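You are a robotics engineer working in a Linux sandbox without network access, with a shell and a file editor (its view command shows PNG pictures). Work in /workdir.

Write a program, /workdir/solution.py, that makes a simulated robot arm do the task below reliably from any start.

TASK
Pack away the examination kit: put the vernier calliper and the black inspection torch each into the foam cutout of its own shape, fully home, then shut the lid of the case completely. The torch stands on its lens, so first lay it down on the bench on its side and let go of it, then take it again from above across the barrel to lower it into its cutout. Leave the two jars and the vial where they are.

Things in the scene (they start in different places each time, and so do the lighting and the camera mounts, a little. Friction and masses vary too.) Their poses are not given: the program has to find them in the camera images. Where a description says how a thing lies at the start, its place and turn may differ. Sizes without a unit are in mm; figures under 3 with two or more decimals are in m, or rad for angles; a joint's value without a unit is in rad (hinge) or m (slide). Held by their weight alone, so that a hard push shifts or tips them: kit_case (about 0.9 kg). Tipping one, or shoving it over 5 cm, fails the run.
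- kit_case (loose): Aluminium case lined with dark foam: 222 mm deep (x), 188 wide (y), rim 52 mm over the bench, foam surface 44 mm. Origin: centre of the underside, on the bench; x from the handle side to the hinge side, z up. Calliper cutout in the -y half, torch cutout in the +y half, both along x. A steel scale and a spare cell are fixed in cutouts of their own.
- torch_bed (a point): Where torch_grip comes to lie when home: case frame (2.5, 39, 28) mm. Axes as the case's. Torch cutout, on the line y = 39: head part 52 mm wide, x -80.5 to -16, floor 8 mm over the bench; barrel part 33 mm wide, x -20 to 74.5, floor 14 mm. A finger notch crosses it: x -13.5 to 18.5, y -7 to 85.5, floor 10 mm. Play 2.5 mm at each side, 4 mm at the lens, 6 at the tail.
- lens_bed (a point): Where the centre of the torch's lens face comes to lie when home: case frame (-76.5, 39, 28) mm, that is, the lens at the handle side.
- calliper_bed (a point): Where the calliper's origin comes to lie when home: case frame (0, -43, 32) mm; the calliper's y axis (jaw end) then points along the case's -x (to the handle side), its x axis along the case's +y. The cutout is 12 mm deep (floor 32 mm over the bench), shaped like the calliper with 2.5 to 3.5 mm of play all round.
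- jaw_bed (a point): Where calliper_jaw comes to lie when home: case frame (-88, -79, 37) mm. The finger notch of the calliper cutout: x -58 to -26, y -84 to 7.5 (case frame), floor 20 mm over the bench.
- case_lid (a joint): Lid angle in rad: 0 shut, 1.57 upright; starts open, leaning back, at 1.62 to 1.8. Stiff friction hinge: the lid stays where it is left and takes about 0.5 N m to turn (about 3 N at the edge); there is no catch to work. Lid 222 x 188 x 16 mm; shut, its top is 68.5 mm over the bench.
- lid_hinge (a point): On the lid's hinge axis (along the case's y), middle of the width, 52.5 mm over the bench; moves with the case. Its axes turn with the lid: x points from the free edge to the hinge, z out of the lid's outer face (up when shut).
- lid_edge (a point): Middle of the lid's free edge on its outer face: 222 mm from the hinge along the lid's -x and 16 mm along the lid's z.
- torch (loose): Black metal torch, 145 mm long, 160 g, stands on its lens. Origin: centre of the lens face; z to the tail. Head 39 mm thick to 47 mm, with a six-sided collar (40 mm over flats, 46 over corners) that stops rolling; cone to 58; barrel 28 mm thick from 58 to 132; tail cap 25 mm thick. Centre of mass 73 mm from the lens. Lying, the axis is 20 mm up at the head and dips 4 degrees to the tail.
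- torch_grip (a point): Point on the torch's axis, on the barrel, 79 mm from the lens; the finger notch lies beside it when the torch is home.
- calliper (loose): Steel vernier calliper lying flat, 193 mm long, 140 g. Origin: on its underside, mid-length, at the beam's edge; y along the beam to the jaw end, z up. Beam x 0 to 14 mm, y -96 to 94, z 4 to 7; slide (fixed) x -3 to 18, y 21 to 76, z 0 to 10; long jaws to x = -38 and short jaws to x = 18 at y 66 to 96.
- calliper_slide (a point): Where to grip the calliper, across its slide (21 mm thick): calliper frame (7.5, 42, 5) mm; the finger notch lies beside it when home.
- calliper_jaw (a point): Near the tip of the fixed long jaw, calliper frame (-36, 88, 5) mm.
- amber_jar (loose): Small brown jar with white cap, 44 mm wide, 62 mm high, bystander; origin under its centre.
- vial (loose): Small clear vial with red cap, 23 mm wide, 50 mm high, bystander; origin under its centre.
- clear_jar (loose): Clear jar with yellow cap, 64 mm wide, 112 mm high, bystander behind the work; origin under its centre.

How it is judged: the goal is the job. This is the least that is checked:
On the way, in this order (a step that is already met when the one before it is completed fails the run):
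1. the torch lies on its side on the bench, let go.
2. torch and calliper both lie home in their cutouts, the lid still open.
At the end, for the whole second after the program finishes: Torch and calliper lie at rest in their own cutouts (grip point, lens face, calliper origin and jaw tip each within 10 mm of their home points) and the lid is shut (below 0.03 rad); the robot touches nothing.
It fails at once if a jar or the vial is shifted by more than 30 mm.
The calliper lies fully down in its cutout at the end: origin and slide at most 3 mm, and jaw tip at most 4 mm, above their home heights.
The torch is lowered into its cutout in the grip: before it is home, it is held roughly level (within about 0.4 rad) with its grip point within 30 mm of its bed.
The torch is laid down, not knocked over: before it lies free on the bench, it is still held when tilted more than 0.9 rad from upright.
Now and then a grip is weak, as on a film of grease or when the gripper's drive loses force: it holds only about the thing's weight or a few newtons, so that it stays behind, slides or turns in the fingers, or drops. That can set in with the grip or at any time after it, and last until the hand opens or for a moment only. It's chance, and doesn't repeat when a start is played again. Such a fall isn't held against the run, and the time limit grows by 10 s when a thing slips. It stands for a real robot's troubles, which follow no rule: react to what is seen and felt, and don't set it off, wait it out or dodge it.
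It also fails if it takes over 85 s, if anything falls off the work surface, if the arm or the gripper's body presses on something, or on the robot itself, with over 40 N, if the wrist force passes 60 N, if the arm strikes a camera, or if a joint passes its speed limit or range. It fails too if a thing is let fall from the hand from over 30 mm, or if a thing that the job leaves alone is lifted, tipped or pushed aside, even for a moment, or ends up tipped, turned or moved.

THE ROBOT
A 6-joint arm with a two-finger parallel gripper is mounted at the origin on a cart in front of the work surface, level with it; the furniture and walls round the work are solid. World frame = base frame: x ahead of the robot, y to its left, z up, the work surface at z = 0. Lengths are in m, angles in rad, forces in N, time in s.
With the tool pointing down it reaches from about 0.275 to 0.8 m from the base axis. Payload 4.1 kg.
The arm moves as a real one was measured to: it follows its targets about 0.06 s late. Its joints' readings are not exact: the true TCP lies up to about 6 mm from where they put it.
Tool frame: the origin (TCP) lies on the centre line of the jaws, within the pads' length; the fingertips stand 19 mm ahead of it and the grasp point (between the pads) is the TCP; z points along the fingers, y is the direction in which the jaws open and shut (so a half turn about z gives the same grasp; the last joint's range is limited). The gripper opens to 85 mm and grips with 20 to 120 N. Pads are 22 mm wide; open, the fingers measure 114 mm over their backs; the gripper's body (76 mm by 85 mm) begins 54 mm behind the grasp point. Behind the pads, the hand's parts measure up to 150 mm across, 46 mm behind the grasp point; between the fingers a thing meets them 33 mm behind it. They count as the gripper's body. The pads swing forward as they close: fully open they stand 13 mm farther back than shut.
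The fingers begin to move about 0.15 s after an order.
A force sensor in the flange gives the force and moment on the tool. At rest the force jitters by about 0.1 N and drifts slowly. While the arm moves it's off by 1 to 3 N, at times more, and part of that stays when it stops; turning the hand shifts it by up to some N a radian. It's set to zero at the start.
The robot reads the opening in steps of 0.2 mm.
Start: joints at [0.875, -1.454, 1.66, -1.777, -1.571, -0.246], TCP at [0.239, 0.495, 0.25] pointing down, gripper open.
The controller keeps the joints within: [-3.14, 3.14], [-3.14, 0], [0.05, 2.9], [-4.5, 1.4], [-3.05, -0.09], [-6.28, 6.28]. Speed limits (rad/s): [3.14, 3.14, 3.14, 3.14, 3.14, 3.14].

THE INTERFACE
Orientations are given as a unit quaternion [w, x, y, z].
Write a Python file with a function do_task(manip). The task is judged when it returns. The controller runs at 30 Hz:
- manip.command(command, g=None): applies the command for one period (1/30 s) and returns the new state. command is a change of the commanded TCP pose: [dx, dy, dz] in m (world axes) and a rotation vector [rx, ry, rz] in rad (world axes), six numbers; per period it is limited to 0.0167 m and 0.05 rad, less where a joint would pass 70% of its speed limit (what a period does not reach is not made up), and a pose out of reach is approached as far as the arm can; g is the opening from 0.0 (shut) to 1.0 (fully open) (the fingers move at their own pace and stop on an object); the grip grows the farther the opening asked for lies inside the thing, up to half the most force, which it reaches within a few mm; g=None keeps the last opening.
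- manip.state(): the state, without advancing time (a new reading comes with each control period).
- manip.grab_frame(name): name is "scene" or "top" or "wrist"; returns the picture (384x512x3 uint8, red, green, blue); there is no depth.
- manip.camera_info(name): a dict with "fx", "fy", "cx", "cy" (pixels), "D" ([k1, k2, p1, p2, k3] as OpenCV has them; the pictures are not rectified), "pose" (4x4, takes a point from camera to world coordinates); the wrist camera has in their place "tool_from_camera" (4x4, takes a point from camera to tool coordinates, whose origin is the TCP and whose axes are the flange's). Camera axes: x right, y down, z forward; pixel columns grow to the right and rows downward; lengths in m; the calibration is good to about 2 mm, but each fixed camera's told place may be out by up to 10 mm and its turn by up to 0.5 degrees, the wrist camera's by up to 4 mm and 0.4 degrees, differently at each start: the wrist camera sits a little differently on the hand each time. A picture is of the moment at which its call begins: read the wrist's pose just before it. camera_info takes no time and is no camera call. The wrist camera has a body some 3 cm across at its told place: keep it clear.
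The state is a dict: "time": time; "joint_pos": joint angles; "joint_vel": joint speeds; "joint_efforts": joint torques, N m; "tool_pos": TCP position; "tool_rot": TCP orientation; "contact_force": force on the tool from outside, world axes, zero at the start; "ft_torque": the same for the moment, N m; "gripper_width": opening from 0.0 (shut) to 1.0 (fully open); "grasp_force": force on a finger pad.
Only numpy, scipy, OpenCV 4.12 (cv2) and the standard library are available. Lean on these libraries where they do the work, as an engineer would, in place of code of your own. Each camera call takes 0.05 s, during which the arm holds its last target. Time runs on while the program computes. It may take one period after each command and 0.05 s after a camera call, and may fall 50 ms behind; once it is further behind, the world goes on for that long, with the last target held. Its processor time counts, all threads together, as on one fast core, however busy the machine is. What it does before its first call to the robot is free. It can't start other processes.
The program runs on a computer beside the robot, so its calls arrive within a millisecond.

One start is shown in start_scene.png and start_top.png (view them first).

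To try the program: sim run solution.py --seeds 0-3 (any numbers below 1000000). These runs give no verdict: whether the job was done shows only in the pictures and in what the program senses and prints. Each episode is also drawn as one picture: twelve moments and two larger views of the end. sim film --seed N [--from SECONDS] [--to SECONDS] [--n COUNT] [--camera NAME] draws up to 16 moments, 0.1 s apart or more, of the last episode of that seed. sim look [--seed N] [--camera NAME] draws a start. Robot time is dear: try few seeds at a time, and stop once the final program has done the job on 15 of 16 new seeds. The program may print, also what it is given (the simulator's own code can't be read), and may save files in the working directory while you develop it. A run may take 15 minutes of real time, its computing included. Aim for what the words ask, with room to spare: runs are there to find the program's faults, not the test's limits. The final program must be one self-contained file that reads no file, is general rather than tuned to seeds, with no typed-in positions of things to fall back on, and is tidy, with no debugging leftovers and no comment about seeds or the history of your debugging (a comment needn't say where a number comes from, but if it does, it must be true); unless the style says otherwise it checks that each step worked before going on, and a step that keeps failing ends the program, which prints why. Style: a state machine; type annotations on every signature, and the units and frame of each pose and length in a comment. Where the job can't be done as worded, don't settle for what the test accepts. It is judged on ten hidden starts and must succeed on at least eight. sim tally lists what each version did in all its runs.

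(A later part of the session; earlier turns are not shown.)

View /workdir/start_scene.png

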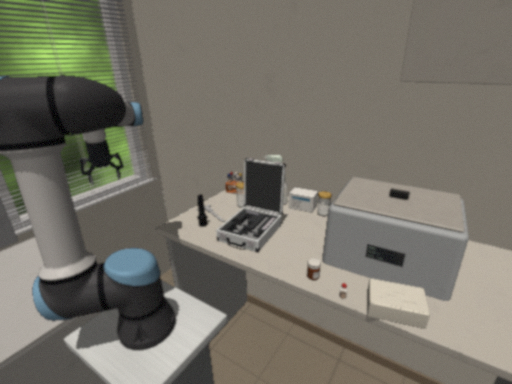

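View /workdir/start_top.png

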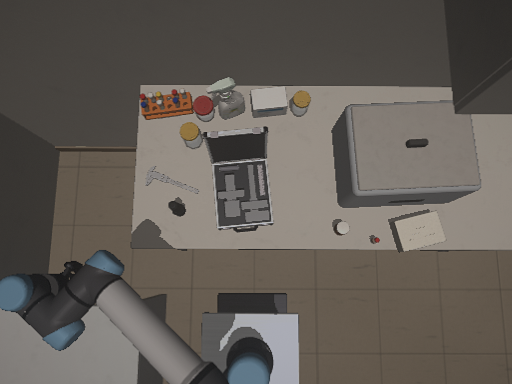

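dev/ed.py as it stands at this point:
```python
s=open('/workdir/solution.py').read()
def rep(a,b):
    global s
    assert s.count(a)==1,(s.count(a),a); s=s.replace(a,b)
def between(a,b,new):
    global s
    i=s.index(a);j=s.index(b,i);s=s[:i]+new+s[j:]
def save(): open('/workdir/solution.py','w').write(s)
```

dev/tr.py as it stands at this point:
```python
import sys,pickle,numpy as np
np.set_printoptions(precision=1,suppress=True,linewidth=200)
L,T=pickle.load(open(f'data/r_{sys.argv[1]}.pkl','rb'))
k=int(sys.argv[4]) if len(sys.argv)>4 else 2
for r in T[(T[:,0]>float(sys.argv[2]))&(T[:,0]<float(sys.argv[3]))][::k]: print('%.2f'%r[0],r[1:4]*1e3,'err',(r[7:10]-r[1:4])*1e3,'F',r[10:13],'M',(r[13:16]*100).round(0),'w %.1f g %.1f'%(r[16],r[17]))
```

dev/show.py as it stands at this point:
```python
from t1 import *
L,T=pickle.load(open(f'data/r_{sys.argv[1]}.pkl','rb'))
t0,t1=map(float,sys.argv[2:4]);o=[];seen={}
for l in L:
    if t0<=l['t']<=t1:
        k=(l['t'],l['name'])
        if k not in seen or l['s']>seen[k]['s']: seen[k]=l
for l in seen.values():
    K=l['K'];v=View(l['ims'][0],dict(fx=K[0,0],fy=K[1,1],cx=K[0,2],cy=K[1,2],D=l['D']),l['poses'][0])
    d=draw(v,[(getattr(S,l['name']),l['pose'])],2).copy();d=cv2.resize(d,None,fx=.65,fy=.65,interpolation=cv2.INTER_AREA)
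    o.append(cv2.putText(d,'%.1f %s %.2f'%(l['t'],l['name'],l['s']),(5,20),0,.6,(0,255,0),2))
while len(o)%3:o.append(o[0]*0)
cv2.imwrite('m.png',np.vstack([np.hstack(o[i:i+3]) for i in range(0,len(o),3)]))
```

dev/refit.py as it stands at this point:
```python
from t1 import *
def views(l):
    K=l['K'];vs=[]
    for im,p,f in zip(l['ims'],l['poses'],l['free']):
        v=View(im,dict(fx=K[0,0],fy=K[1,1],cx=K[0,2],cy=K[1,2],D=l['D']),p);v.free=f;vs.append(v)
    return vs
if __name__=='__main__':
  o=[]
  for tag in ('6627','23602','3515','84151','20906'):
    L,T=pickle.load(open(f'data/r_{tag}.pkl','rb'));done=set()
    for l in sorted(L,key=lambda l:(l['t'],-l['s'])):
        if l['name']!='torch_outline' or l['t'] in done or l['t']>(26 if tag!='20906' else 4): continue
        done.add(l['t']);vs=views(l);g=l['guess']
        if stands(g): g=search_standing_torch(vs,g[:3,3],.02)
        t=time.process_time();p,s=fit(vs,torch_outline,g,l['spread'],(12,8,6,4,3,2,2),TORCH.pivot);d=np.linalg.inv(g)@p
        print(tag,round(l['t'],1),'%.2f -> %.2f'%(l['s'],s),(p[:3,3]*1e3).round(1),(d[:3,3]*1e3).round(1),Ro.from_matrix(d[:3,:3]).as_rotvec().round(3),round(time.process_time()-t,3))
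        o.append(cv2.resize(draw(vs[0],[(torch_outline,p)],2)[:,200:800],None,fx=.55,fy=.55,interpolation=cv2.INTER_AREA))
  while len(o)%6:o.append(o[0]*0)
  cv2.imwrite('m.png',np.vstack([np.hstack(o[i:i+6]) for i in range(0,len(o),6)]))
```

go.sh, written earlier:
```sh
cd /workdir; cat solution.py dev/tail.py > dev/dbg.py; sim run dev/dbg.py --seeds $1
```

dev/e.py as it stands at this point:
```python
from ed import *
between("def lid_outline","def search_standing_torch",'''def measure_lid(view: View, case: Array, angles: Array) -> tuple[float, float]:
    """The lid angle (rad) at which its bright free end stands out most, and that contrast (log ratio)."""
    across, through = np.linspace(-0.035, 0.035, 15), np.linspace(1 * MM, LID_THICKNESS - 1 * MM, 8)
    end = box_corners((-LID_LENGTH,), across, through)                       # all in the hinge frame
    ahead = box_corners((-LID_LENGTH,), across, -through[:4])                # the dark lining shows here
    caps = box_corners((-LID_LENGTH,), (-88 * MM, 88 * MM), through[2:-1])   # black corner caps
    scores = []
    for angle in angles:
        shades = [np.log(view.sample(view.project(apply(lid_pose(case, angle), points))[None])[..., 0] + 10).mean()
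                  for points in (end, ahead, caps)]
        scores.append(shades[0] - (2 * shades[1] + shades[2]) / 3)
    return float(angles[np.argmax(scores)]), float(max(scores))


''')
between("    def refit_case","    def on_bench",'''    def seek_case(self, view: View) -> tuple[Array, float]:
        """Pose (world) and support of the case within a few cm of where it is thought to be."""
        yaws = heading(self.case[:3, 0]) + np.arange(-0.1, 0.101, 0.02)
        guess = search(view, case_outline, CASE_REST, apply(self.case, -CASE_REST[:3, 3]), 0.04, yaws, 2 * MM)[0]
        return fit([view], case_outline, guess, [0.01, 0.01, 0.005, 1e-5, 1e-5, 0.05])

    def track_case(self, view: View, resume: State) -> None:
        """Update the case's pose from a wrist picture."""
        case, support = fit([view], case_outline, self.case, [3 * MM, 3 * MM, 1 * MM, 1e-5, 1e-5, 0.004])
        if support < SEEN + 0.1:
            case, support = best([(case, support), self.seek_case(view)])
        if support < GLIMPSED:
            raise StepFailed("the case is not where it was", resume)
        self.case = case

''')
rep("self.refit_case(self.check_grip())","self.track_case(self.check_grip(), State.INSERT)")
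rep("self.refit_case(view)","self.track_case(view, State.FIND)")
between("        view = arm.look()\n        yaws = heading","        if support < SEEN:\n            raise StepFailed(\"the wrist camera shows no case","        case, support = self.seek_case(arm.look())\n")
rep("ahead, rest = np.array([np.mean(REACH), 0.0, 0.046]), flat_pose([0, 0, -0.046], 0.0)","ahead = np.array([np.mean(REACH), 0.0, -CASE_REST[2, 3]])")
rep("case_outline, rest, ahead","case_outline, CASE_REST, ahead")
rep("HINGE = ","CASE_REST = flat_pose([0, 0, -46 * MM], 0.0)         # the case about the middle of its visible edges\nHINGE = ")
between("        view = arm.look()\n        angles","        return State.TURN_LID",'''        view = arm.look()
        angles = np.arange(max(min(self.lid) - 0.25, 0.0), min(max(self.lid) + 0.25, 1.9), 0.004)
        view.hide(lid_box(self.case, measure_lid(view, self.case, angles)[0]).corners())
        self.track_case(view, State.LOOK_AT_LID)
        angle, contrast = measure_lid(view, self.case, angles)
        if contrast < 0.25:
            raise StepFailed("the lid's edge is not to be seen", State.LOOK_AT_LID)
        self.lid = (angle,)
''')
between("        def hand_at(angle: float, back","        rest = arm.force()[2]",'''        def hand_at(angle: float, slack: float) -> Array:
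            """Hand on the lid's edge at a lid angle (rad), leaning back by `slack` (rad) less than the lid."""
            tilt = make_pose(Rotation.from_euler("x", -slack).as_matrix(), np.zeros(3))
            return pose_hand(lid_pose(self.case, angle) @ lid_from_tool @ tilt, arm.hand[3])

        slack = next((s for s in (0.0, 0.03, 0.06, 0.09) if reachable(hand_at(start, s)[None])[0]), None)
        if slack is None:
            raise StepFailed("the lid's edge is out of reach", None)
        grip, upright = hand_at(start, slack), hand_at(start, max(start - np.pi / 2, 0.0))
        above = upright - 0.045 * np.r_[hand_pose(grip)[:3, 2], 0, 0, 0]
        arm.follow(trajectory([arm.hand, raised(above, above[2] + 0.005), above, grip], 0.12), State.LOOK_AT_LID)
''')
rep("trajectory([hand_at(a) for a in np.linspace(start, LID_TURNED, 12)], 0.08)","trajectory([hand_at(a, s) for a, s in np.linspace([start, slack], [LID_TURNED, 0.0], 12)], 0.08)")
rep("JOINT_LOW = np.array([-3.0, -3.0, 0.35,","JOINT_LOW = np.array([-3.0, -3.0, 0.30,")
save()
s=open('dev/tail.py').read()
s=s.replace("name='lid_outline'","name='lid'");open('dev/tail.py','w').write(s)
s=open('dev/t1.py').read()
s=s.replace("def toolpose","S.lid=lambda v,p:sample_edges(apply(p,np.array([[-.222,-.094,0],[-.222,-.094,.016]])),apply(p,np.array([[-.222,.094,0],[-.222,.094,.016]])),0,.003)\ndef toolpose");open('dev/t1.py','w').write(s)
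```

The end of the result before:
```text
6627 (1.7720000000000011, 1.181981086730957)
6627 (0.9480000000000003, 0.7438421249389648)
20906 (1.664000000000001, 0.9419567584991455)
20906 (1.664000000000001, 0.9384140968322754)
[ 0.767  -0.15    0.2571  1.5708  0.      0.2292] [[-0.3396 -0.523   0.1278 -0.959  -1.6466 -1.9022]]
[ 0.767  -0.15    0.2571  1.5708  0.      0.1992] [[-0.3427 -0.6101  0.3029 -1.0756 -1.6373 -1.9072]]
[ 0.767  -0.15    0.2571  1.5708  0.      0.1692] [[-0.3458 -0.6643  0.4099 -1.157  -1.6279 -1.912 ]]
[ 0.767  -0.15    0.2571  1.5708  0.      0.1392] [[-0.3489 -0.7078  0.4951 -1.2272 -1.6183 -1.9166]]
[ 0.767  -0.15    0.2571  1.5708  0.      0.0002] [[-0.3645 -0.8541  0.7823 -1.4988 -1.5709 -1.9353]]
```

```bash
cd /workdir; cat > dev/e.py <<'E'
from ed import *
rep('''        slack = next((s for s in (0.0, 0.03, 0.06, 0.09) if reachable(hand_at(start, s)[None])[0]), None)
        if slack is None:
''','''        for slack in (0.0, 0.03, 0.06, 0.09):  # spare the elbow from stretching fully
            if joint_angles(hand_at(start, slack)[None])[0, 2] > 0.5:
                break
        if not reachable(hand_at(start, slack)[None])[0]:
''')
save()
E
python3 dev/e.py; sh dev/go.sh 55,17,12,41 | cut -c1-150
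```

```text
seed 55: ran (49.0 s, 0.93 s of it while the program computed)
  peaks (forces smoothed over 0.04 s; joint_speed as a share of its limit): {'wrist_N': 6.81, 'joint_speed': 0.58}
  printed:
    tag 84151
    [0.0] survey
       fit case_out s=0.93 p=[522.2  83.9  -0. ] d=[ 0.2 -0.1 -0. ] [-0.     0.     0.012]
       fit open_pad s=0.90 p=[ 2.2 -0.7 -2. ] d=[ 2.2 -0.7 -2. ] [-0. -0.  0.]
       fit case_out s=0.90 p=[531.2  86.9   0.4] d=[1.3 0.5 0.4] [ 0.    -0.     0.004]
       fit torch_ou s=0.61 p=[642.3 275.6   0.5] d=[ 3.  -1.   0.1] [-0. -0. -0.]
       fit torch_ou s=0.77 p=[641.4 275.4   0.7] d=[15.4  5.4  0.3] [-0. -0.  0.]
       fit calliper s=0.78 p=[494.2 287.2   0.4] d=[-1.4  0.5  0.1] [-0.     0.    -0.012]
    [3.9] grasp_upright
       fit torch_ou s=0.74 p=[641.  272.    0.9] d=[1.6 2.7 0.5] [-0.  0.  0.]
       fit torch_ou s=0.75 p=[641.  272.5   1.1] d=[-0.4 -2.9  0.7] [-0.  0.  0.]
    [8.5] lay_down
       lower to 34.6: False at 34.6
       lower to 21.6: True at 29.7
    [13.0] pick
       fit torch_ou s=0.76 p=[557.3 350.   22.6] d=[-0.3 -1.1  0.5] [-0.012 -0.    -0.   ]
       fit torch_ou s=0.37 p=[536.1 330.5  22.4] d=[-0.2 -0.8  2.4] [-0.008  0.    -0.   ]
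       lower to 24.6: True at 25.6
       fit torch_ou s=0.59 p=[557.4 350.4  45.9] d=[ 1.6 -0.1 -0.3] [-0.    -0.021 -0.   ]
    [16.8] carry
    [19.9] insert
       fit torch_ou s=0.75 p=[446.6  94.3  85.5] d=[ 1.1 -0.3  0.2] [-0.    -0.018 -0.   ]
       fit case_out s=0.86 p=[532.3  85.9   0.4] d=[ 0.7 -1.3  0.1] [ 0.    -0.     0.001]
       lower to 42.6: False at 42.6
       lower to 36.6: True at 38.0
    [23.9] verify
       fit case_out s=0.90 p=[532.   86.3   0. ] d=[-0.1  0.4 -0.4] [ 0. -0. -0.]
       fit torch_ou s=0.82 p=[448.6  94.6  27.2] d=[0.8 0.2 1.4] [-0.001 -0.003  0.   ]
    [24.7] pick
       fit calliper s=0.77 p=[492.3 289.6   0.2] d=[-0.3 -0.6  0.2] [0.    0.    0.006]
       lower to 21.5: False at 21.5
       fit calliper s=0.83 p=[492.3 289.4  25.7] d=[-0.1 -0.2  0.5] [-0.003  0.     0.001]
    [27.9] carry
    [29.9] insert
       fit calliper s=0.81 p=[548.2  46.4  76.6] d=[ 0.1 -0.1 -0.3] [0.003 0.    0.001]
       fit case_out s=0.78 p=[531.   86.4  -0.1] d=[-0.9  0.5 -0.1] [-0. -0. -0.]
       lower to 56.1: False at 56.1
       lower to 50.1: True at 53.9
    [32.1] verify
       fit case_out s=0.88 p=[530.9  86.7   0.1] d=[-0.   0.3  0.1] [-0. -0.  0.]
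       fit calliper s=0.79 p=[546.6  47.1  32. ] d=[ 0.4  0.3 -0. ] [ 0.    -0.001  0.004]
    [32.9] look_at_lid
       lid 1.698 s=1.27
       fit case_out s=0.73 p=[531.6  84.7   0. ] d=[-0.1 -2.1 -0. ] [0. 0. 0.]
       lid 1.698 s=1.27
    [34.2] turn_lid
    [40.1] look_at_lid
       lid 0.948 s=1.17
       fit case_out s=0.85 p=[530.5  84.8  -0. ] d=[-1.   0.5 -0.1] [ 0.    -0.     0.003]
       lid 0.952 s=1.13
    [41.7] press_lid
       lower to 83.5: True at 88.3
    Kit packed and lid shut after 47.7 s
seed 17: ran (45.6 s, 1.1 s of it while the program computed)
  peaks (forces smoothed over 0.04 s; joint_speed as a share of its limit): {'wrist_N': 6.59, 'joint_speed': 0.58}
  printed:
    tag 17645
    [0.0] survey
       fit case_out s=0.91 p=[561.4 -29.9  -0. ] d=[-0.5  2.1 -0. ] [-0.     0.    -0.016]
       fit open_pad s=0.93 p=[ 2.4 -0.5 -2. ] d=[ 2.4 -0.5 -2. ] [-0.    -0.     0.005]
       fit case_out s=0.88 p=[571.3 -31.2  -0.1] d=[-0.1  0.7 -0.1] [ 0.     0.    -0.003]
       fit torch_ou s=0.68 p=[537.1 235.4  -0.2] d=[ 3.7  1.4 -0.1] [-0. -0. -0.]
       fit torch_ou s=0.69 p=[537.  235.4  -0.2] d=[ 7.   1.4 -0.1] [-0. -0. -0.]
       fit calliper s=0.79 p=[522.7 287.8   0.2] d=[0.6 0.5 0.3] [-0.    -0.     0.006]
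       fit calliper s=0.79 p=[522.7 287.8   0.2] d=[0.6 0.5 0.3] [-0.    -0.     0.006]
    [4.0] grasp_upright
       fit torch_ou s=0.73 p=[537.5 234.8   0.3] d=[ 2.5 -4.6  0.4] [-0.  0. -0.]
       fit torch_ou s=0.74 p=[537.7 234.7   0.2] d=[ 0.7 -0.7  0.3] [-0.  0. -0.]
    [7.9] lay_down
       lower to 33.9: False at 33.9
       lower to 20.9: True at 29.9
    [12.3] pick
       fit torch_ou s=0.84 p=[430.6 169.2  22.2] d=[-0.3  0.4 -0.9] [ 0.002 -0.    -0.   ]
       fit torch_ou s=0.39 p=[409.6 163.   22.2] d=[-0.2  0.5 -1.9] [0.001 0.    0.   ]
       lower to 24.2: False at 24.2
       fit torch_ou s=0.76 p=[430.8 169.   48.2] d=[-1.  -0.2  0.1] [-0.     0.008 -0.   ]
    [15.4] carry
    [16.7] insert
       fit torch_ou s=0.74 p=[493.8   3.8  90.9] d=[-0.3  0.1 -0. ] [0.    0.001 0.   ]
       fit case_out s=0.82 p=[572.4 -32.6   0.5] d=[ 1.  -1.4  0.6] [0.    0.    0.001]
       lower to 38.3: False at 38.3
       lower to 32.3: True at 35.2
    [20.6] verify
       fit case_out s=0.89 p=[572.1 -32.3   0. ] d=[-0.2  0.3 -0.4] [ 0. -0. -0.]
       fit torch_ou s=0.84 p=[494.9   2.8  27. ] d=[1.  0.1 0.2] [-0.002  0.002  0.   ]
    [21.4] pick
       fit calliper s=0.75 p=[524.2 288.7   0.2] d=[0.1 0.3 0.2] [-0.     0.     0.001]
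       lower to 21.5: False at 21.5
       fit calliper s=0.81 p=[524.7 288.6  25.8] d=[ 0.  -0.5  0.7] [-0.003 -0.    -0.001]
    [24.8] carry
    [26.7] insert
       fit calliper s=0.75 p=[574.2 -75.2  77.1] d=[0.2 0.  0. ] [ 0.002 -0.    -0.   ]
       fit case_out s=0.77 p=[571.5 -31.7   0.1] d=[-0.6  0.6  0.1] [-0. -0. -0.]
       lower to 55.7: False at 55.7
       lower to 49.7: True at 53.9
    [28.9] verify
       fit case_out s=0.84 p=[571.3 -31.3   0.2] d=[-0.2  0.3  0.1] [ 0. -0. -0.]
       fit calliper s=0.79 p=[573.4 -74.7  32.1] d=[-0.4  0.1 -0.1] [ 0.002 -0.001 -0.008]
    [29.6] look_at_lid
       lid 1.650 s=1.19
       fit case_out s=0.87 p=[570.1 -32.9   0.1] d=[-1.2 -1.5 -0.1] [0.    0.    0.001]
       lid 1.654 s=1.18
    [30.9] turn_lid
    [36.8] look_at_lid
       lid 0.948 s=1.36
       fit case_out s=0.83 p=[569.1 -32.7  -0.2] d=[-1.   0.3 -0.3] [ 0.    -0.     0.002]
       lid 0.952 s=1.35
    [38.4] press_lid
       lower to 83.3: True at 88.4
    Kit packed and lid shut after 44.3 s
seed 12: ran (54.17 s, 1.9 s of it while the program computed)
  peaks (forces smoothed over 0.04 s; joint_speed as a share of its limit): {'wrist_N': 17.94, 'joint_speed': 0.57}
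  printed:
    tag 1760
    [0.0] survey
       fit case_out s=0.90 p=[ 555.9 -113.7   -0. ] d=[-2.1  2.3 -0. ] [ 0.    -0.    -0.003]
       fit open_pad s=0.94 p=[ 1.4 -0.1 -2.2] d=[ 1.4 -0.1 -2.2] [-0.    -0.     0.001]
       fit case_out s=0.91 p=[ 556.3 -117.5   -0.2] d=[ 0.3  0.2 -0.2] [ 0.     0.    -0.001]
       fit torch_ou s=0.63 p=[520.5 136.4  -0.3] d=[-0.2 -1.6 -0.1] [-0. -0.  0.]
       fit torch_ou s=0.61 p=[520.7 136.4  -0.3] d=[-3.3 -1.6 -0.1] [-0. -0.  0.]
       fit calliper s=0.79 p=[645.3 221.9   0.5] d=[ 0.2 -0.2  0.8] [-0.  0. -0.]
       fit calliper s=0.79 p=[645.3 221.9   0.5] d=[ 0.2 -0.2  0.8] [-0.  0. -0.]
    [4.1] grasp_upright
       fit torch_ou s=0.69 p=[521.2 136.1  -0. ] d=[ 4.7 -0.3  0.2] [-0.  0.  0.]
       fit torch_ou s=0.68 p=[521.2 136.1  -0.1] d=[ 0.7 -0.4  0.2] [-0.  0.  0.]
    [8.2] lay_down
       lower to 33.8: False at 33.8
       lower to 20.8: True at 27.1
    [12.7] pick
       fit torch_ou s=0.89 p=[435.1 104.9  22. ] d=[-0.3 -0.8  0.3] [-0.007 -0.    -0.   ]
       fit torch_ou s=0.53 p=[453.9 105.4  21.7] d=[ 0.1 -0.2 -0.9] [-0.007 -0.     0.   ]
       lower to 24.0: False at 24.0
    15.9 s, PICK: the torch fell from the fingers
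    [15.9] find
       fit torch_ou s=0.88 p=[434.9 103.8  22. ] d=[-0.3 -2.3  1.6] [-0.019  0.     0.   ]
       fit torch_ou s=0.88 p=[434.9 103.8  22. ] d=[-0.3 -2.3  1.6] [-0.019  0.     0.   ]
    [18.7] pick
       fit torch_ou s=0.87 p=[435.4 104.2  21.9] d=[-0.1  1.8  0.2] [ 0.019 -0.001  0.   ]
       fit torch_ou s=0.48 p=[421.5 103.8  21.8] d=[-0.3  1.1  4.3] [ 0.019 -0.    -0.   ]
       lower to 23.9: False at 23.9
       fit torch_ou s=0.77 p=[435.3 104.   47.5] d=[-0.6 -0.2 -0.1] [ 0.     0.002 -0.   ]
    [22.6] carry
    [23.9] insert
       fit torch_ou s=0.81 p=[480.1 -80.1  90.4] d=[ 0.2 -0.3  0. ] [-0.    -0.003 -0.   ]
       fit case_out s=0.88 p=[ 557.  -117.9    0.5] d=[ 0.7 -0.4  0.7] [ 0.  0. -0.]
       lower to 38.6: False at 38.6
       lower to 32.6: True at 35.0
    [27.8] verify
       fit case_out s=0.90 p=[ 556.8 -117.8    0.2] d=[-0.1  0.1 -0.4] [0. 0. 0.]
       fit torch_ou s=0.80 p=[480.6 -79.8  27.1] d=[ 1.1  0.2 -0.1] [ 0.001 -0.001  0.   ]
    [28.6] pick
       fit calliper s=0.76 p=[645.4 222.9   0.3] d=[0.9 0.6 0.1] [-0.    -0.     0.009]
       lower to 21.6: False at 21.6
       fit calliper s=0.89 p=[645.5 222.5  25.7] d=[-0.1  0.3  0.5] [-0.004 -0.    -0.001]
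    [32.4] carry
    [35.1] insert
       fit calliper s=0.84 p=[ 557.4 -161.    77. ] d=[-0. -0.  0.] [-0.    -0.    -0.001]
       fit case_out s=0.80 p=[ 556.3 -117.2   -0.1] d=[-0.5  0.6 -0.2] [-0.    -0.    -0.001]
       lower to 55.9: False at 55.9
       lower to 49.9: True at 53.7
    [37.4] verify
       fit case_out s=0.88 p=[ 556.1 -117.1   -0. ] d=[-0.2  0.1  0. ] [-0. -0.  0.]
       fit calliper s=0.88 p=[ 556.5 -160.    32. ] d=[ 0.   0.2 -0. ] [ 0.    -0.003  0.003]
    [38.1] look_at_lid
       lid 1.670 s=1.41
       fit case_out s=0.80 p=[ 555.8 -119.1   -0.2] d=[-0.3 -2.  -0.1] [0. 0. 0.]
       lid 1.670 s=1.42
    [39.4] turn_lid
    [45.3] look_at_lid
       lid 0.948 s=0.98
       fit case_out s=0.84 p=[ 554.9 -118.5   -0.2] d=[-0.9  0.6 -0.1] [ 0.    -0.     0.002]
       lid 0.952 s=0.97
    [46.9] press_lid
       lower to 83.3: True at 88.3
    Kit packed and lid shut after 52.9 s
seed 41: ran (52.48 s, 1.75 s of it while the program computed)
  peaks (forces smoothed over 0.04 s; joint_speed as a share of its limit): {'wrist_N': 9.57, 'joint_speed': 0.56}
  printed:
    tag 325
    [0.0] survey
       fit case_out s=0.92 p=[511.6  45.1  -0. ] d=[-1.7  2.  -0. ] [0.    0.    0.009]
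       fit open_pad s=0.89 p=[ 2.2  0.2 -2.4] d=[ 2.2  0.2 -2.4] [-0.    -0.     0.004]
       fit case_out s=0.89 p=[519.8  45.7   0.1] d=[0.5 0.5 0.1] [ 0.    -0.    -0.002]
       fit torch_ou s=0.61 p=[511.7 356.9   0.1] d=[-1.  -3.7 -0. ] [0. 0. 0.]
       fit torch_ou s=0.60 p=[511.3 356.9   0.2] d=[5.3 2.9 0.1] [-0.  0.  0.]
       fit calliper s=0.75 p=[531.8 268.6   0.3] d=[-1.6 -0.7  0.2] [-0.  0.  0.]
       fit calliper s=0.75 p=[531.8 268.6   0.3] d=[-1.6 -0.7  0.2] [-0.  0.  0.]
    [4.2] grasp_upright
       fit torch_ou s=0.80 p=[512.4 357.9   0.2] d=[ 0.8 -9.   0. ] [-0. -0. -0.]
       fit torch_ou s=0.80 p=[512.3 357.4   0.4] d=[0.6 0.5 0.3] [-0. -0. -0.]
    [7.8] lay_down
       lower to 34.3: False at 34.3
       lower to 21.3: True at 28.3
    [12.1] pick
       fit torch_ou s=0.83 p=[403.9 248.7  22.2] d=[ 0.   0.8 -0.6] [ 0.001 -0.001  0.   ]
       fit torch_ou s=0.33 p=[421.2 270.1  21.9] d=[0.1 0.7 1.3] [ 0.005  0.    -0.   ]
       lower to 24.2: False at 24.2
       fit torch_ou s=0.78 p=[404.1 248.1  47.4] d=[-0.2 -0.6 -0.3] [-0.001 -0.002 -0.   ]
    [15.2] carry
    [16.6] insert
       fit torch_ou s=0.74 p=[434.8  45.6  90.9] d=[-0.   0.   0.1] [ 0.    -0.004  0.   ]
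       fit case_out s=0.61 p=[520.8  43.9  -0.5] d=[ 0.1 -2.1 -0.6] [0.    0.    0.001]
       fit case_out s=0.70 p=[520.9  43.2  -2.1] d=[ 0.8 -1.  -2.2] [-0.     0.     0.003]
       lower to 35.7: False at 35.7
       lower to 29.7: True at 35.3
    [20.1] verify
       fit case_out s=0.72 p=[520.7  44.6  -0.8] d=[0.4 1.4 1.3] [ 0.    -0.    -0.004]
       fit torch_ou s=0.81 p=[435.8  43.8  26.4] d=[ 0.9 -0.8 -0.4] [-0.005 -0.001  0.   ]
    [20.9] pick
       fit calliper s=0.66 p=[528.8 269.6  -0.4] d=[-0.  -0.9  0.4] [-0.    -0.    -0.013]
       lower to 20.9: False at 20.9
    24.0 s, PICK: the calliper fell from the fingers
    [24.0] find
       fit calliper s=0.66 p=[528.6 269.2  -0.1] d=[-2.2 -0.2  0.7] [-0.     0.     0.018]
       fit calliper s=0.68 p=[528.7 269.2   0.2] d=[0.5 1.8 1. ] [-0.    -0.     0.016]
       fit calliper s=0.53 p=[459.3 116.4  46.8] d=[ 0.8 -2.3  3.6] [-0.019  0.027  0.003]
       fit calliper s=0.54 p=[487.8 148.9  49.3] d=[-1.4  3.2  6.1] [-0.02   0.045 -0.027]
    [27.0] pick
       fit calliper s=0.66 p=[526.9 270.2  -0.4] d=[ 0.6 -0.6  0.4] [-0.     0.    -0.011]
       lower to 20.9: False at 20.9
       fit calliper s=0.67 p=[526.7 270.   24.8] d=[0.  0.3 0.3] [ 0. -0. -0.]
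    [31.1] carry
    [33.2] insert
       fit calliper s=0.69 p=[540.3   6.4  76.2] d=[ 0.2 -0.   0.2] [ 0.    -0.    -0.001]
       fit case_out s=0.68 p=[519.2  44.9  -0.1] d=[-1.2  1.   0.7] [ 0.    -0.     0.001]
       lower to 55.7: False at 55.7
       lower to 49.7: True at 53.3
    [35.5] verify
       fit case_out s=0.76 p=[519.2  45.2   0. ] d=[0.1 0.2 0.1] [ 0. -0. -0.]
       fit calliper s=0.77 p=[538.9   7.   31.8] d=[ 0.1  0.1 -0.2] [ 0.002 -0.001 -0.006]
    [36.2] look_at_lid
       lid 1.754 s=1.21
       fit case_out s=0.82 p=[520.4  43.8  -0.3] d=[ 0.5 -1.8 -0.3] [0. 0. 0.]
       lid 1.754 s=1.22
    [37.5] turn_lid
    [43.6] look_at_lid
       lid 0.948 s=0.93
       fit case_out s=0.68 p=[520.2  43.7  -0.5] d=[-0.2  0.  -0.2] [-0.    -0.     0.001]
       lid 0.952 s=0.94
    [45.2] press_lid
       lower to 83.1: True at 88.2
    Kit packed and lid shut after 51.2 s
seed 12 drawn, picture: /workdir/pics/film_19_12.png
seed 17 drawn, picture: /workdir/pics/film_19_17.png
seed 41 drawn, picture: /workdir/pics/film_19_41.png
seed 55 drawn, picture: /workdir/pics/film_19_55.png
4 run
```

```bash
cd /workdir; python3 dev/tr.py 1760 14.4 16 2; echo;python3 dev/tr.py 325 22.6 24.1 2; echo; python3 dev/tr.py 84151 14.8 16.8 3; python3 dev/show.py 325 15 36
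```

View /workdir/m.png

```text
14.43 [514.4 107.   27.2] err [-0.3 -0.   1. ] F [ 2.  -0.7 -1.1] M [ 1. -3.  8.] w 48.0 g 0.0
14.50 [514.4 107.   27. ] err [-0.2 -0.  -0.2] F [ 1.4 -0.7 -0. ] M [ 4. -3.  6.] w 48.0 g 0.0
14.57 [514.4 107.   27. ] err [-0.1 -0.  -0.2] F [ 1.8 -0.7  0.3] M [ 5. -5.  7.] w 48.0 g 0.0
14.63 [514.4 107.   26.6] err [-0.  -0.   0.3] F [ 1.5 -0.7  0.6] M [ 6. -4.  6.] w 48.0 g 0.0
14.70 [514.4 107.   25.8] err [ 0.  -0.   0.6] F [ 1.6 -0.5  0.1] M [ 3. -4.  7.] w 48.0 g 0.0
14.77 [514.4 107.   25. ] err [0.  0.  0.6] F [ 1.7 -0.8  0.1] M [ 3. -1.  7.] w 48.0 g 0.0
14.83 [514.4 107.   24.2] err [ 0.  -0.   0.6] F [ 2.  -0.6  0.6] M [ 4. -3.  8.] w 48.0 g 0.0
14.90 [514.4 107.   24. ] err [-0.  -0.   0.1] F [ 1.5 -0.7  0.1] M [ 2. -3.  7.] w 48.0 g 0.0
14.97 [514.4 107.   24. ] err [-0.  -0.  -0.1] F [ 1.4 -0.9  0.2] M [ 1. -2.  6.] w 48.0 g 0.0
15.03 [514.4 107.   24. ] err [ 0. -0.  0.] F [ 1.7 -0.8  0. ] M [ 0. -3.  6.] w 46.6 g 0.0
15.10 [514.4 107.   24. ] err [ 0. -0. -0.] F [ 1.9 -0.7  0.2] M [ 4. -3.  7.] w 37.3 g 0.0
15.17 [514.4 107.   24. ] err [0. 0. 0.] F [1.4 3.5 4.4] M [46. 10.  1.] w 27.4 g 6.3
15.23 [514.4 107.   24. ] err [ 0.2 -0.1  0.2] F [ 0.3 -1.6  4.9] M [-15.  37.   8.] w 25.6 g 58.6
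15.30 [514.4 107.   24.1] err [ 0.2 -0.1  0.2] F [ 0.5 -1.6  4.3] M [-15.  32.   6.] w 25.5 g 58.6
15.37 [514.4 107.   25.3] err [ 0.1 -0.1 -0.8] F [ 2.  -1.2 -1.6] M [ -1. -19.   7.] w 25.5 g 58.7
15.43 [514.4 107.   29.4] err [-0.3 -0.  -3.3] F [ 1.6  0.  -3.1] M [ 2. -6.  7.] w 26.3 g 30.9
15.50 [514.4 107.   36.5] err [-0.3 -0.  -5.5] F [ 1.5  0.6 -2.5] M [ 4. -4.  7.] w 27.3 g 8.3
15.57 [514.4 107.   43.7] err [-0.2 -0.  -5.3] F [ 1.7 -0.5 -0.4] M [ 4. -3.  5.] w 27.3 g 1.7
15.63 [514.4 107.   47.8] err [ 0.2 -0.  -2.8] F [ 1.8 -0.7  3.6] M [ 5. -4.  5.] w 22.1 g 2.6
15.70 [514.4 107.   49. ] err [ 0.6 -0.  -0.2] F [ 2.5 -0.8 12.5] M [10. -3.  5.] w 12.8 g 7.4
15.77 [514.4 107.   49. ] err [ 1.2 -0.   1.3] F [ 2.7 -0.4 18.3] M [  8. -10.   5.] w 2.8 g 9.4
15.83 [514.4 107.   49. ] err [ 1.3 -0.1  1.4] F [ 3.3 -0.6 17. ] M [  6. -26.   6.] w 0.0 g 8.7
15.95 [514.4 107.   49. ] err [ 1.3 -0.1  1.4] F [ 3.2 -0.5 17.4] M [  7. -24.   4.] w -0.0 g 9.0

22.62 [497.5 240.5  23.9] err [-0.2 -0.1 -0.3] F [ 1.4 -0.7 -0.1] M [-3. -4.  1.] w 42.0 g 0.0
22.69 [497.5 240.5  23.9] err [-0.  -0.  -0.1] F [ 1.3 -0.9 -0.2] M [-4. -5. -2.] w 42.0 g 0.0
22.76 [497.5 240.5  23.1] err [ 0.  -0.   0.5] F [ 1.4 -1.2 -0.1] M [-3. -4. -2.] w 42.0 g 0.0
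22.82 [497.5 240.5  22.3] err [0.  0.  0.6] F [ 1.4 -0.6  0.1] M [-6. -4. -1.] w 42.0 g 0.0
22.89 [497.5 240.5  21.5] err [ 0.  -0.   0.6] F [ 1.6 -1.2 -0.2] M [-4. -6. -2.] w 42.0 g 0.0
22.96 [497.5 240.5  20.9] err [ 0.  -0.   0.4] F [ 1.6 -0.8 -0.3] M [-2. -5. -1.] w 42.0 g 0.0
23.02 [497.5 240.5  20.9] err [-0.1 -0.  -0. ] F [ 1.4 -0.7 -0.3] M [-3. -4. -1.] w 42.0 g 0.0
23.09 [497.5 240.5  20.9] err [-0. -0. -0.] F [ 1.6 -0.9 -0. ] M [-4. -6. -1.] w 42.0 g 0.0
23.16 [497.5 240.5  20.9] err [-0. -0. -0.] F [ 1.4 -0.8 -0.1] M [-5. -5. -0.] w 36.2 g 0.0
23.23 [497.5 240.5  20.9] err [-0.  0. -0.] F [ 1.4 -0.9 -0.1] M [-3. -2. -2.] w 26.3 g 0.0
23.29 [497.5 240.5  20.9] err [0.3 0.  0.3] F [ 1.  -1.1  4.8] M [-7.  8. -1.] w 19.6 g 59.8
23.36 [497.5 240.5  20.9] err [0.2 0.  0.3] F [ 1.7 -1.2  3.7] M [-4. -7. -0.] w 19.6 g 59.7
23.43 [497.5 240.5  21.3] err [ 0.2  0.  -0.1] F [ 2.1 -1.2  0.9] M [  1. -21.  -1.] w 19.6 g 59.5
23.49 [497.5 240.5  23.8] err [-0.1 -0.  -1.9] F [ 1.5 -1.1 -3. ] M [-8. -2. -1.] w 19.6 g 59.0
23.56 [497.5 240.5  29.6] err [-0.3 -0.1 -4.6] F [ 1.7 -0.5 -3.2] M [-2. -4.  0.] w 21.3 g 18.0
23.62 [497.5 240.5  37.2] err [-0.3 -0.  -5.8] F [ 0.7 -0.1 -0.1] M [ 3.  3. -1.] w 21.3 g 0.0
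23.69 [497.5 240.5  43. ] err [-0.   0.  -4.2] F [ 2.  -1.7  0.7] M [-3. -7. -2.] w 10.7 g 0.0
23.76 [497.5 240.5  45.5] err [ 0.2  0.1 -1.5] F [ 1.4 -1.3  1.1] M [-5. -5. -3.] w 0.8 g 0.0
23.82 [497.5 240.5  45.9] err [0.2 0.1 0. ] F [ 1.3 -1.2  0.6] M [-3. -5.  0.] w 0.0 g 0.0
23.89 [497.5 240.5  45.9] err [0.1 0.  0.2] F [ 1.5 -1.1 -0.4] M [-4. -5.  1.] w 0.0 g 0.0
23.96 [497.5 240.5  45.9] err [0.  0.  0.1] F [ 1.5 -1.1 -0.2] M [-4. -3. -1.] w 0.0 g 0.0
24.07 [497.5 240.5  45.9] err [-0. -0. -0.] F [ 1.6 -1.1 -0.5] M [-4. -5. -0.] w 0.0 g 0.0

14.82 [498.3 296.9  30.5] err [-0.3 -0.1  4.4] F [-0.1 -0.1 -1.4] M [-11.  11.   0.] w 48.0 g 0.0
14.92 [498.3 296.9  27.7] err [-0.3 -0.1  0.4] F [-0.2 -0.5 -0.6] M [-10.   9.  -1.] w 48.0 g 0.0
15.02 [498.3 296.9  27.6] err [-0.1 -0.  -0.2] F [ 0.1 -0.6  0.5] M [-9. 11.  2.] w 48.0 g 0.0
15.12 [498.3 296.9  26.8] err [0.  0.  0.5] F [-0.2 -0.6  0.7] M [-8.  8.  1.] w 48.0 g 0.0
15.22 [498.3 296.9  25.6] err [0.  0.  0.6] F [-0.2 -0.6  2.8] M [-3. 18.  1.] w 48.0 g 0.8
15.32 [498.3 296.9  24.6] err [0.2 0.1 0.8] F [-1.1  0.1  7.2] M [19. 42.  2.] w 48.0 g 2.5
15.42 [498.3 296.9  25.7] err [0.2 0.2 0.1] F [-0.2  0.1  3.3] M [ 7. 14.  0.] w 48.0 g 1.1
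15.52 [498.3 296.9  26.9] err [ 0.1  0.1 -0.5] F [0.2 0.2 1.1] M [ 4. -2. -3.] w 48.0 g 0.5
15.62 [498.3 296.9  28.3] err [-0.  -0.  -0.6] F [-0.2 -0.3  0.4] M [-6. 10. -0.] w 48.0 g 0.0
15.72 [498.3 296.9  28.6] err [ 0.  0. -0.] F [-0.3 -0.1  0.6] M [-8. 10. -0.] w 48.0 g 0.0
15.82 [498.3 296.9  28.6] err [-0.  0.  0.] F [-0.3 -0.2  0.3] M [-9.  8. -0.] w 48.0 g 0.0
15.92 [498.3 296.9  28.6] err [-0.  0. -0.] F [-0.4 -0.3  0.4] M [-8.  9.  1.] w 48.0 g 0.0
16.02 [498.3 296.9  28.6] err [-0.  0. -0.] F [-0.3 -0.3  0.2] M [-7.  9. -1.] w 42.2 g 0.0
16.12 [498.3 296.9  28.6] err [-0. -0.  0.] F [ 1.6 -5.2  3.1] M [-76. -12.  -9.] w 27.4 g 6.3
16.22 [498.3 296.9  28.6] err [0.1 0.  0.2] F [-1.5 -0.8  3.5] M [-14.  35.  -1.] w 25.5 g 58.7
16.32 [498.3 296.9  29.9] err [ 0.   0.  -0.8] F [ 0.1 -0.2 -1.7] M [-8.  2.  1.] w 25.5 g 58.9
16.42 [498.3 296.9  37.3] err [-0.3 -0.1 -4.7] F [-0.6 -0.7 -3.2] M [-10.  13.  -1.] w 25.5 g 59.0
16.52 [498.3 296.9  48.2] err [-0.2 -0.1 -5.4] F [ 0.4 -0.4 -1.3] M [-9. 12.  3.] w 25.5 g 59.0
16.62 [498.3 296.9  53.2] err [ 0.1  0.  -1.6] F [-0.4 -0.7 -1.1] M [-10.   9.   1.] w 25.5 g 59.0
16.72 [498.3 296.9  53.6] err [0.  0.  0.1] F [-0.4 -0.4 -1.8] M [-11.  13.  -0.] w 25.5 g 59.0
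```

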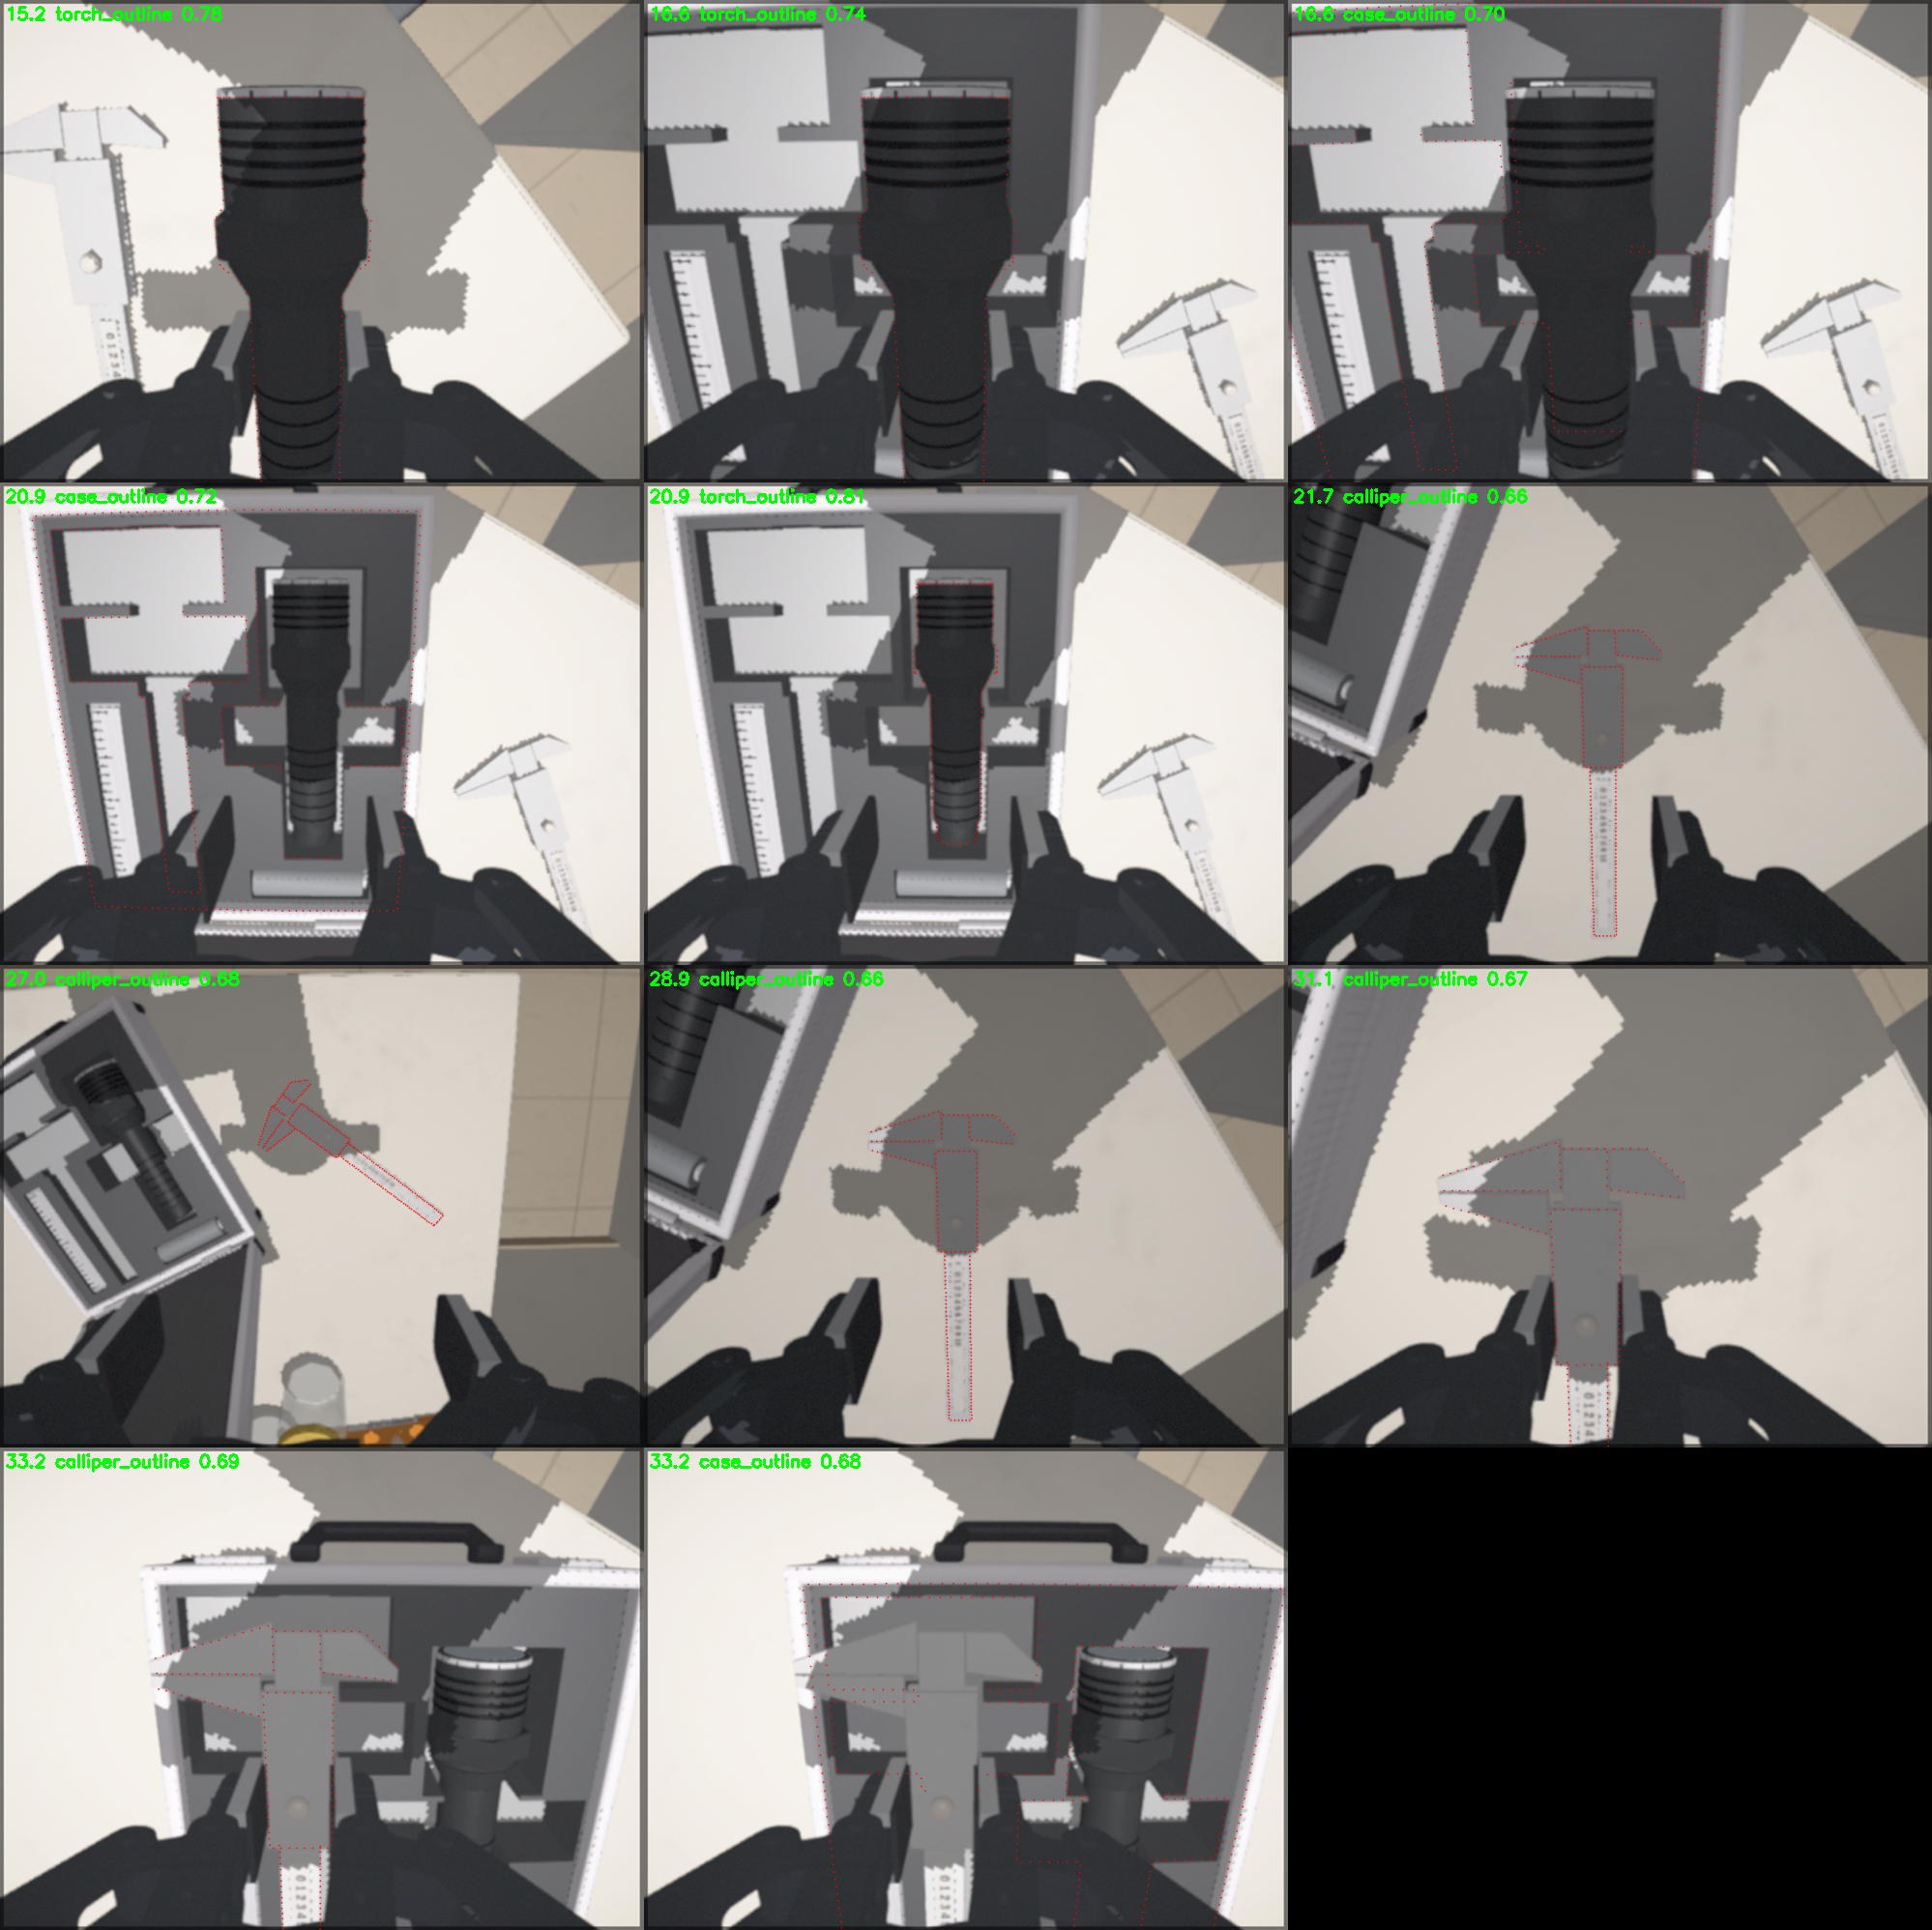

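```bash
cd /workdir; cat > dev/a9.py <<'E'
from refit import *
def variant(mode):
    def o(view,pose):
        e=case_outline(view,pose);z=apply(np.linalg.inv(pose),e.points)[:,2]>.05
        f=(np.cross(pose[:3,2],e.tangents)*unit(view.pose[:3,3]-e.points)).sum(1)
        k=~(z&(f>mode));return Edges(e.points[k],e.tangents[k],e.polarity[k])
    return o
for tag in ('325','1760','17645','84151','6627','20906'):
    L,T=pickle.load(open(f'data/r_{tag}.pkl','rb'));L=list({l['t']:l for l in L if l['name']=='case_outline'}.values())[1:]
    ref=L[0]['pose']
    for mode in (2,.25,.1):
        r=[]
        for l in L:
            p,s=fit(views(l),variant(mode),ref,[.003,.003,.003,1e-5,1e-5,.006]);d=np.linalg.inv(ref)@p
            r.append('%4.1f %4.1f %4.1f %2.0f %.2f'%(*d[:3,3]*1e3,d[1,0]*1e3,s))
        print(tag,mode,' | '.join(r),sep='\t')
E
python3 dev/a9.py
```

```text
325	2	-0.0 -0.0 -0.0 -0 0.89 | -0.1 -2.8 -2.3  2 0.69 |  0.3 -1.4 -0.6 -2 0.73 | -0.9 -0.5 -0.0  0 0.70 | -0.8 -0.2 -0.1  0 0.76 | -0.4 -2.0 -0.8  1 0.81 | -0.6 -2.0 -0.7  2 0.68
325	0.25	-0.1 -0.1  0.2  0 0.87 | -0.1 -2.8 -2.1  2 0.69 |  0.2 -1.4 -0.1 -1 0.71 | -1.0 -0.6  1.2  0 0.73 | -0.9 -0.1  0.5  0 0.74 | -0.4 -2.0 -0.8  1 0.81 | -0.6 -2.0 -0.7  2 0.69
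325	0.1	-0.1 -0.0  0.4 -0 0.86 | -0.1 -1.5  0.5  2 0.82 | -0.0 -1.1  0.7 -0 0.82 | -1.0 -0.6  1.2  0 0.73 | -0.9 -0.2  0.6 -0 0.74 | -0.2 -2.1  0.7  0 0.77 | -0.6 -2.0 -0.5  2 0.72
1760	2	 0.0 -0.0 -0.0  0 0.91 |  0.7 -0.4  0.8  0 0.88 |  0.6 -0.3  0.3  0 0.90 |  0.1  0.3  0.0 -1 0.76 | -0.2  0.4  0.2 -0 0.88 | -0.5 -1.6 -0.2  1 0.80 | -1.4 -1.0 -0.1  2 0.84
1760	0.25	-0.0 -0.1  0.4 -0 0.89 |  0.7 -0.4  0.9 -0 0.88 |  0.6 -0.4  0.7 -0 0.90 | -0.0  0.3  1.1 -1 0.78 | -0.2  0.5  0.8 -0 0.87 | -0.5 -1.6 -0.2  1 0.80 | -1.4 -1.0 -0.0  2 0.82
1760	0.1	-0.0 -0.0  0.6 -0 0.88 |  0.5 -0.2  1.4  1 0.90 |  0.2 -0.1  1.6  1 0.90 | -0.0  0.3  1.1 -1 0.78 | -0.2  0.5  0.8 -0 0.86 | -0.4 -1.8  1.1 -0 0.74 | -1.4 -1.0  0.2  2 0.81
17645	2	-0.0 -0.0 -0.0 -0 0.88 |  0.9 -1.3  0.7  1 0.83 |  0.7 -1.1  0.0  0 0.89 |  0.1 -0.4  0.3  0 0.78 | -0.1 -0.1  0.4 -0 0.85 | -1.3 -1.6  0.0  1 0.86 | -2.3 -1.3 -0.3  4 0.82
17645	0.25	-0.0 -0.1  0.6 -0 0.88 |  0.9 -1.3  0.7  1 0.85 |  0.7 -1.1  0.5  1 0.89 |  0.0 -0.5  1.4  0 0.76 | -0.2 -0.0  1.0 -1 0.82 | -1.3 -1.6  0.0  1 0.86 | -2.3 -1.3 -0.2  4 0.81
17645	0.1	-0.1 -0.1  0.8 -0 0.87 |  0.8 -1.2  1.0  1 0.82 |  0.5 -0.9  1.2  0 0.89 |  0.0 -0.5  1.4  0 0.76 | -0.2 -0.1  1.0 -1 0.82 | -1.3 -1.6  0.3  1 0.82 | -2.3 -1.3  0.1  4 0.79
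84151	2	-0.0 -0.0  0.0  0 0.89 |  0.7 -1.3  0.1  1 0.86 |  0.6 -0.9 -0.4  0 0.89 | -0.3 -0.3 -0.4 -0 0.79 | -0.3 -0.0 -0.2  0 0.88 | -0.4 -2.1 -0.3  0 0.74 | -1.4 -1.6 -0.4  4 0.84
84151	0.25	-0.0 -0.1  0.3 -0 0.87 |  0.7 -1.3  0.1  1 0.87 |  0.6 -0.9  0.0  0 0.90 | -0.4 -0.4  0.9  0 0.79 | -0.4 -0.0  0.4  0 0.85 | -0.4 -2.1 -0.3  0 0.74 | -1.4 -1.6 -0.2  4 0.83
84151	0.1	-0.1 -0.0  0.5 -0 0.87 |  0.5 -1.1  0.5  1 0.88 |  0.4 -0.7  0.7  0 0.89 | -0.4 -0.4  0.9  0 0.79 | -0.4 -0.0  0.4  0 0.85 | -0.2 -2.2  1.6  0 0.67 | -1.4 -1.7 -0.1  3 0.82
6627	2	-0.0 -0.0 -0.0  0 0.85 |  0.9 -0.7  0.2  0 0.83 |  0.7 -0.4 -0.2 -0 0.89 |  0.0  0.2 -0.2  0 0.74 | -0.2  0.3  0.1 -0 0.80
6627	0.25	-0.0 -0.2  0.9 -0 0.82 |  0.9 -0.7  0.2 -0 0.85 |  0.7 -0.5  0.2  0 0.89 | -0.1  0.1  0.7  0 0.69 | -0.3  0.3  0.6 -0 0.77
6627	0.1	-0.0 -0.2  1.0 -1 0.80 |  0.7 -0.5  0.6  1 0.85 |  0.5 -0.3  0.8  0 0.87 | -0.1  0.1  0.7  0 0.69 | -0.3  0.3  0.7 -0 0.77
20906	2	 0.0  0.0  0.0 -0 0.92 |  0.5 -0.8  0.4 -1 0.77 |  0.3 -0.6  0.0 -1 0.81 | -0.6  0.2 -0.1 -1 0.76 | -0.5  0.4  0.0 -1 0.85
20906	0.25	-0.0 -0.1  0.3  0 0.90 |  0.4 -0.8  0.4 -1 0.79 |  0.3 -0.6  0.5 -1 0.79 | -0.7  0.1  1.1 -1 0.74 | -0.7  0.4  0.7 -1 0.84
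20906	0.1	-0.0 -0.0  0.5 -0 0.89 |  0.2 -0.6  0.9  0 0.83 |  0.2 -0.4  1.0 -1 0.87 | -0.7  0.1  1.1 -1 0.74 | -0.7  0.4  0.8 -1 0.84
```

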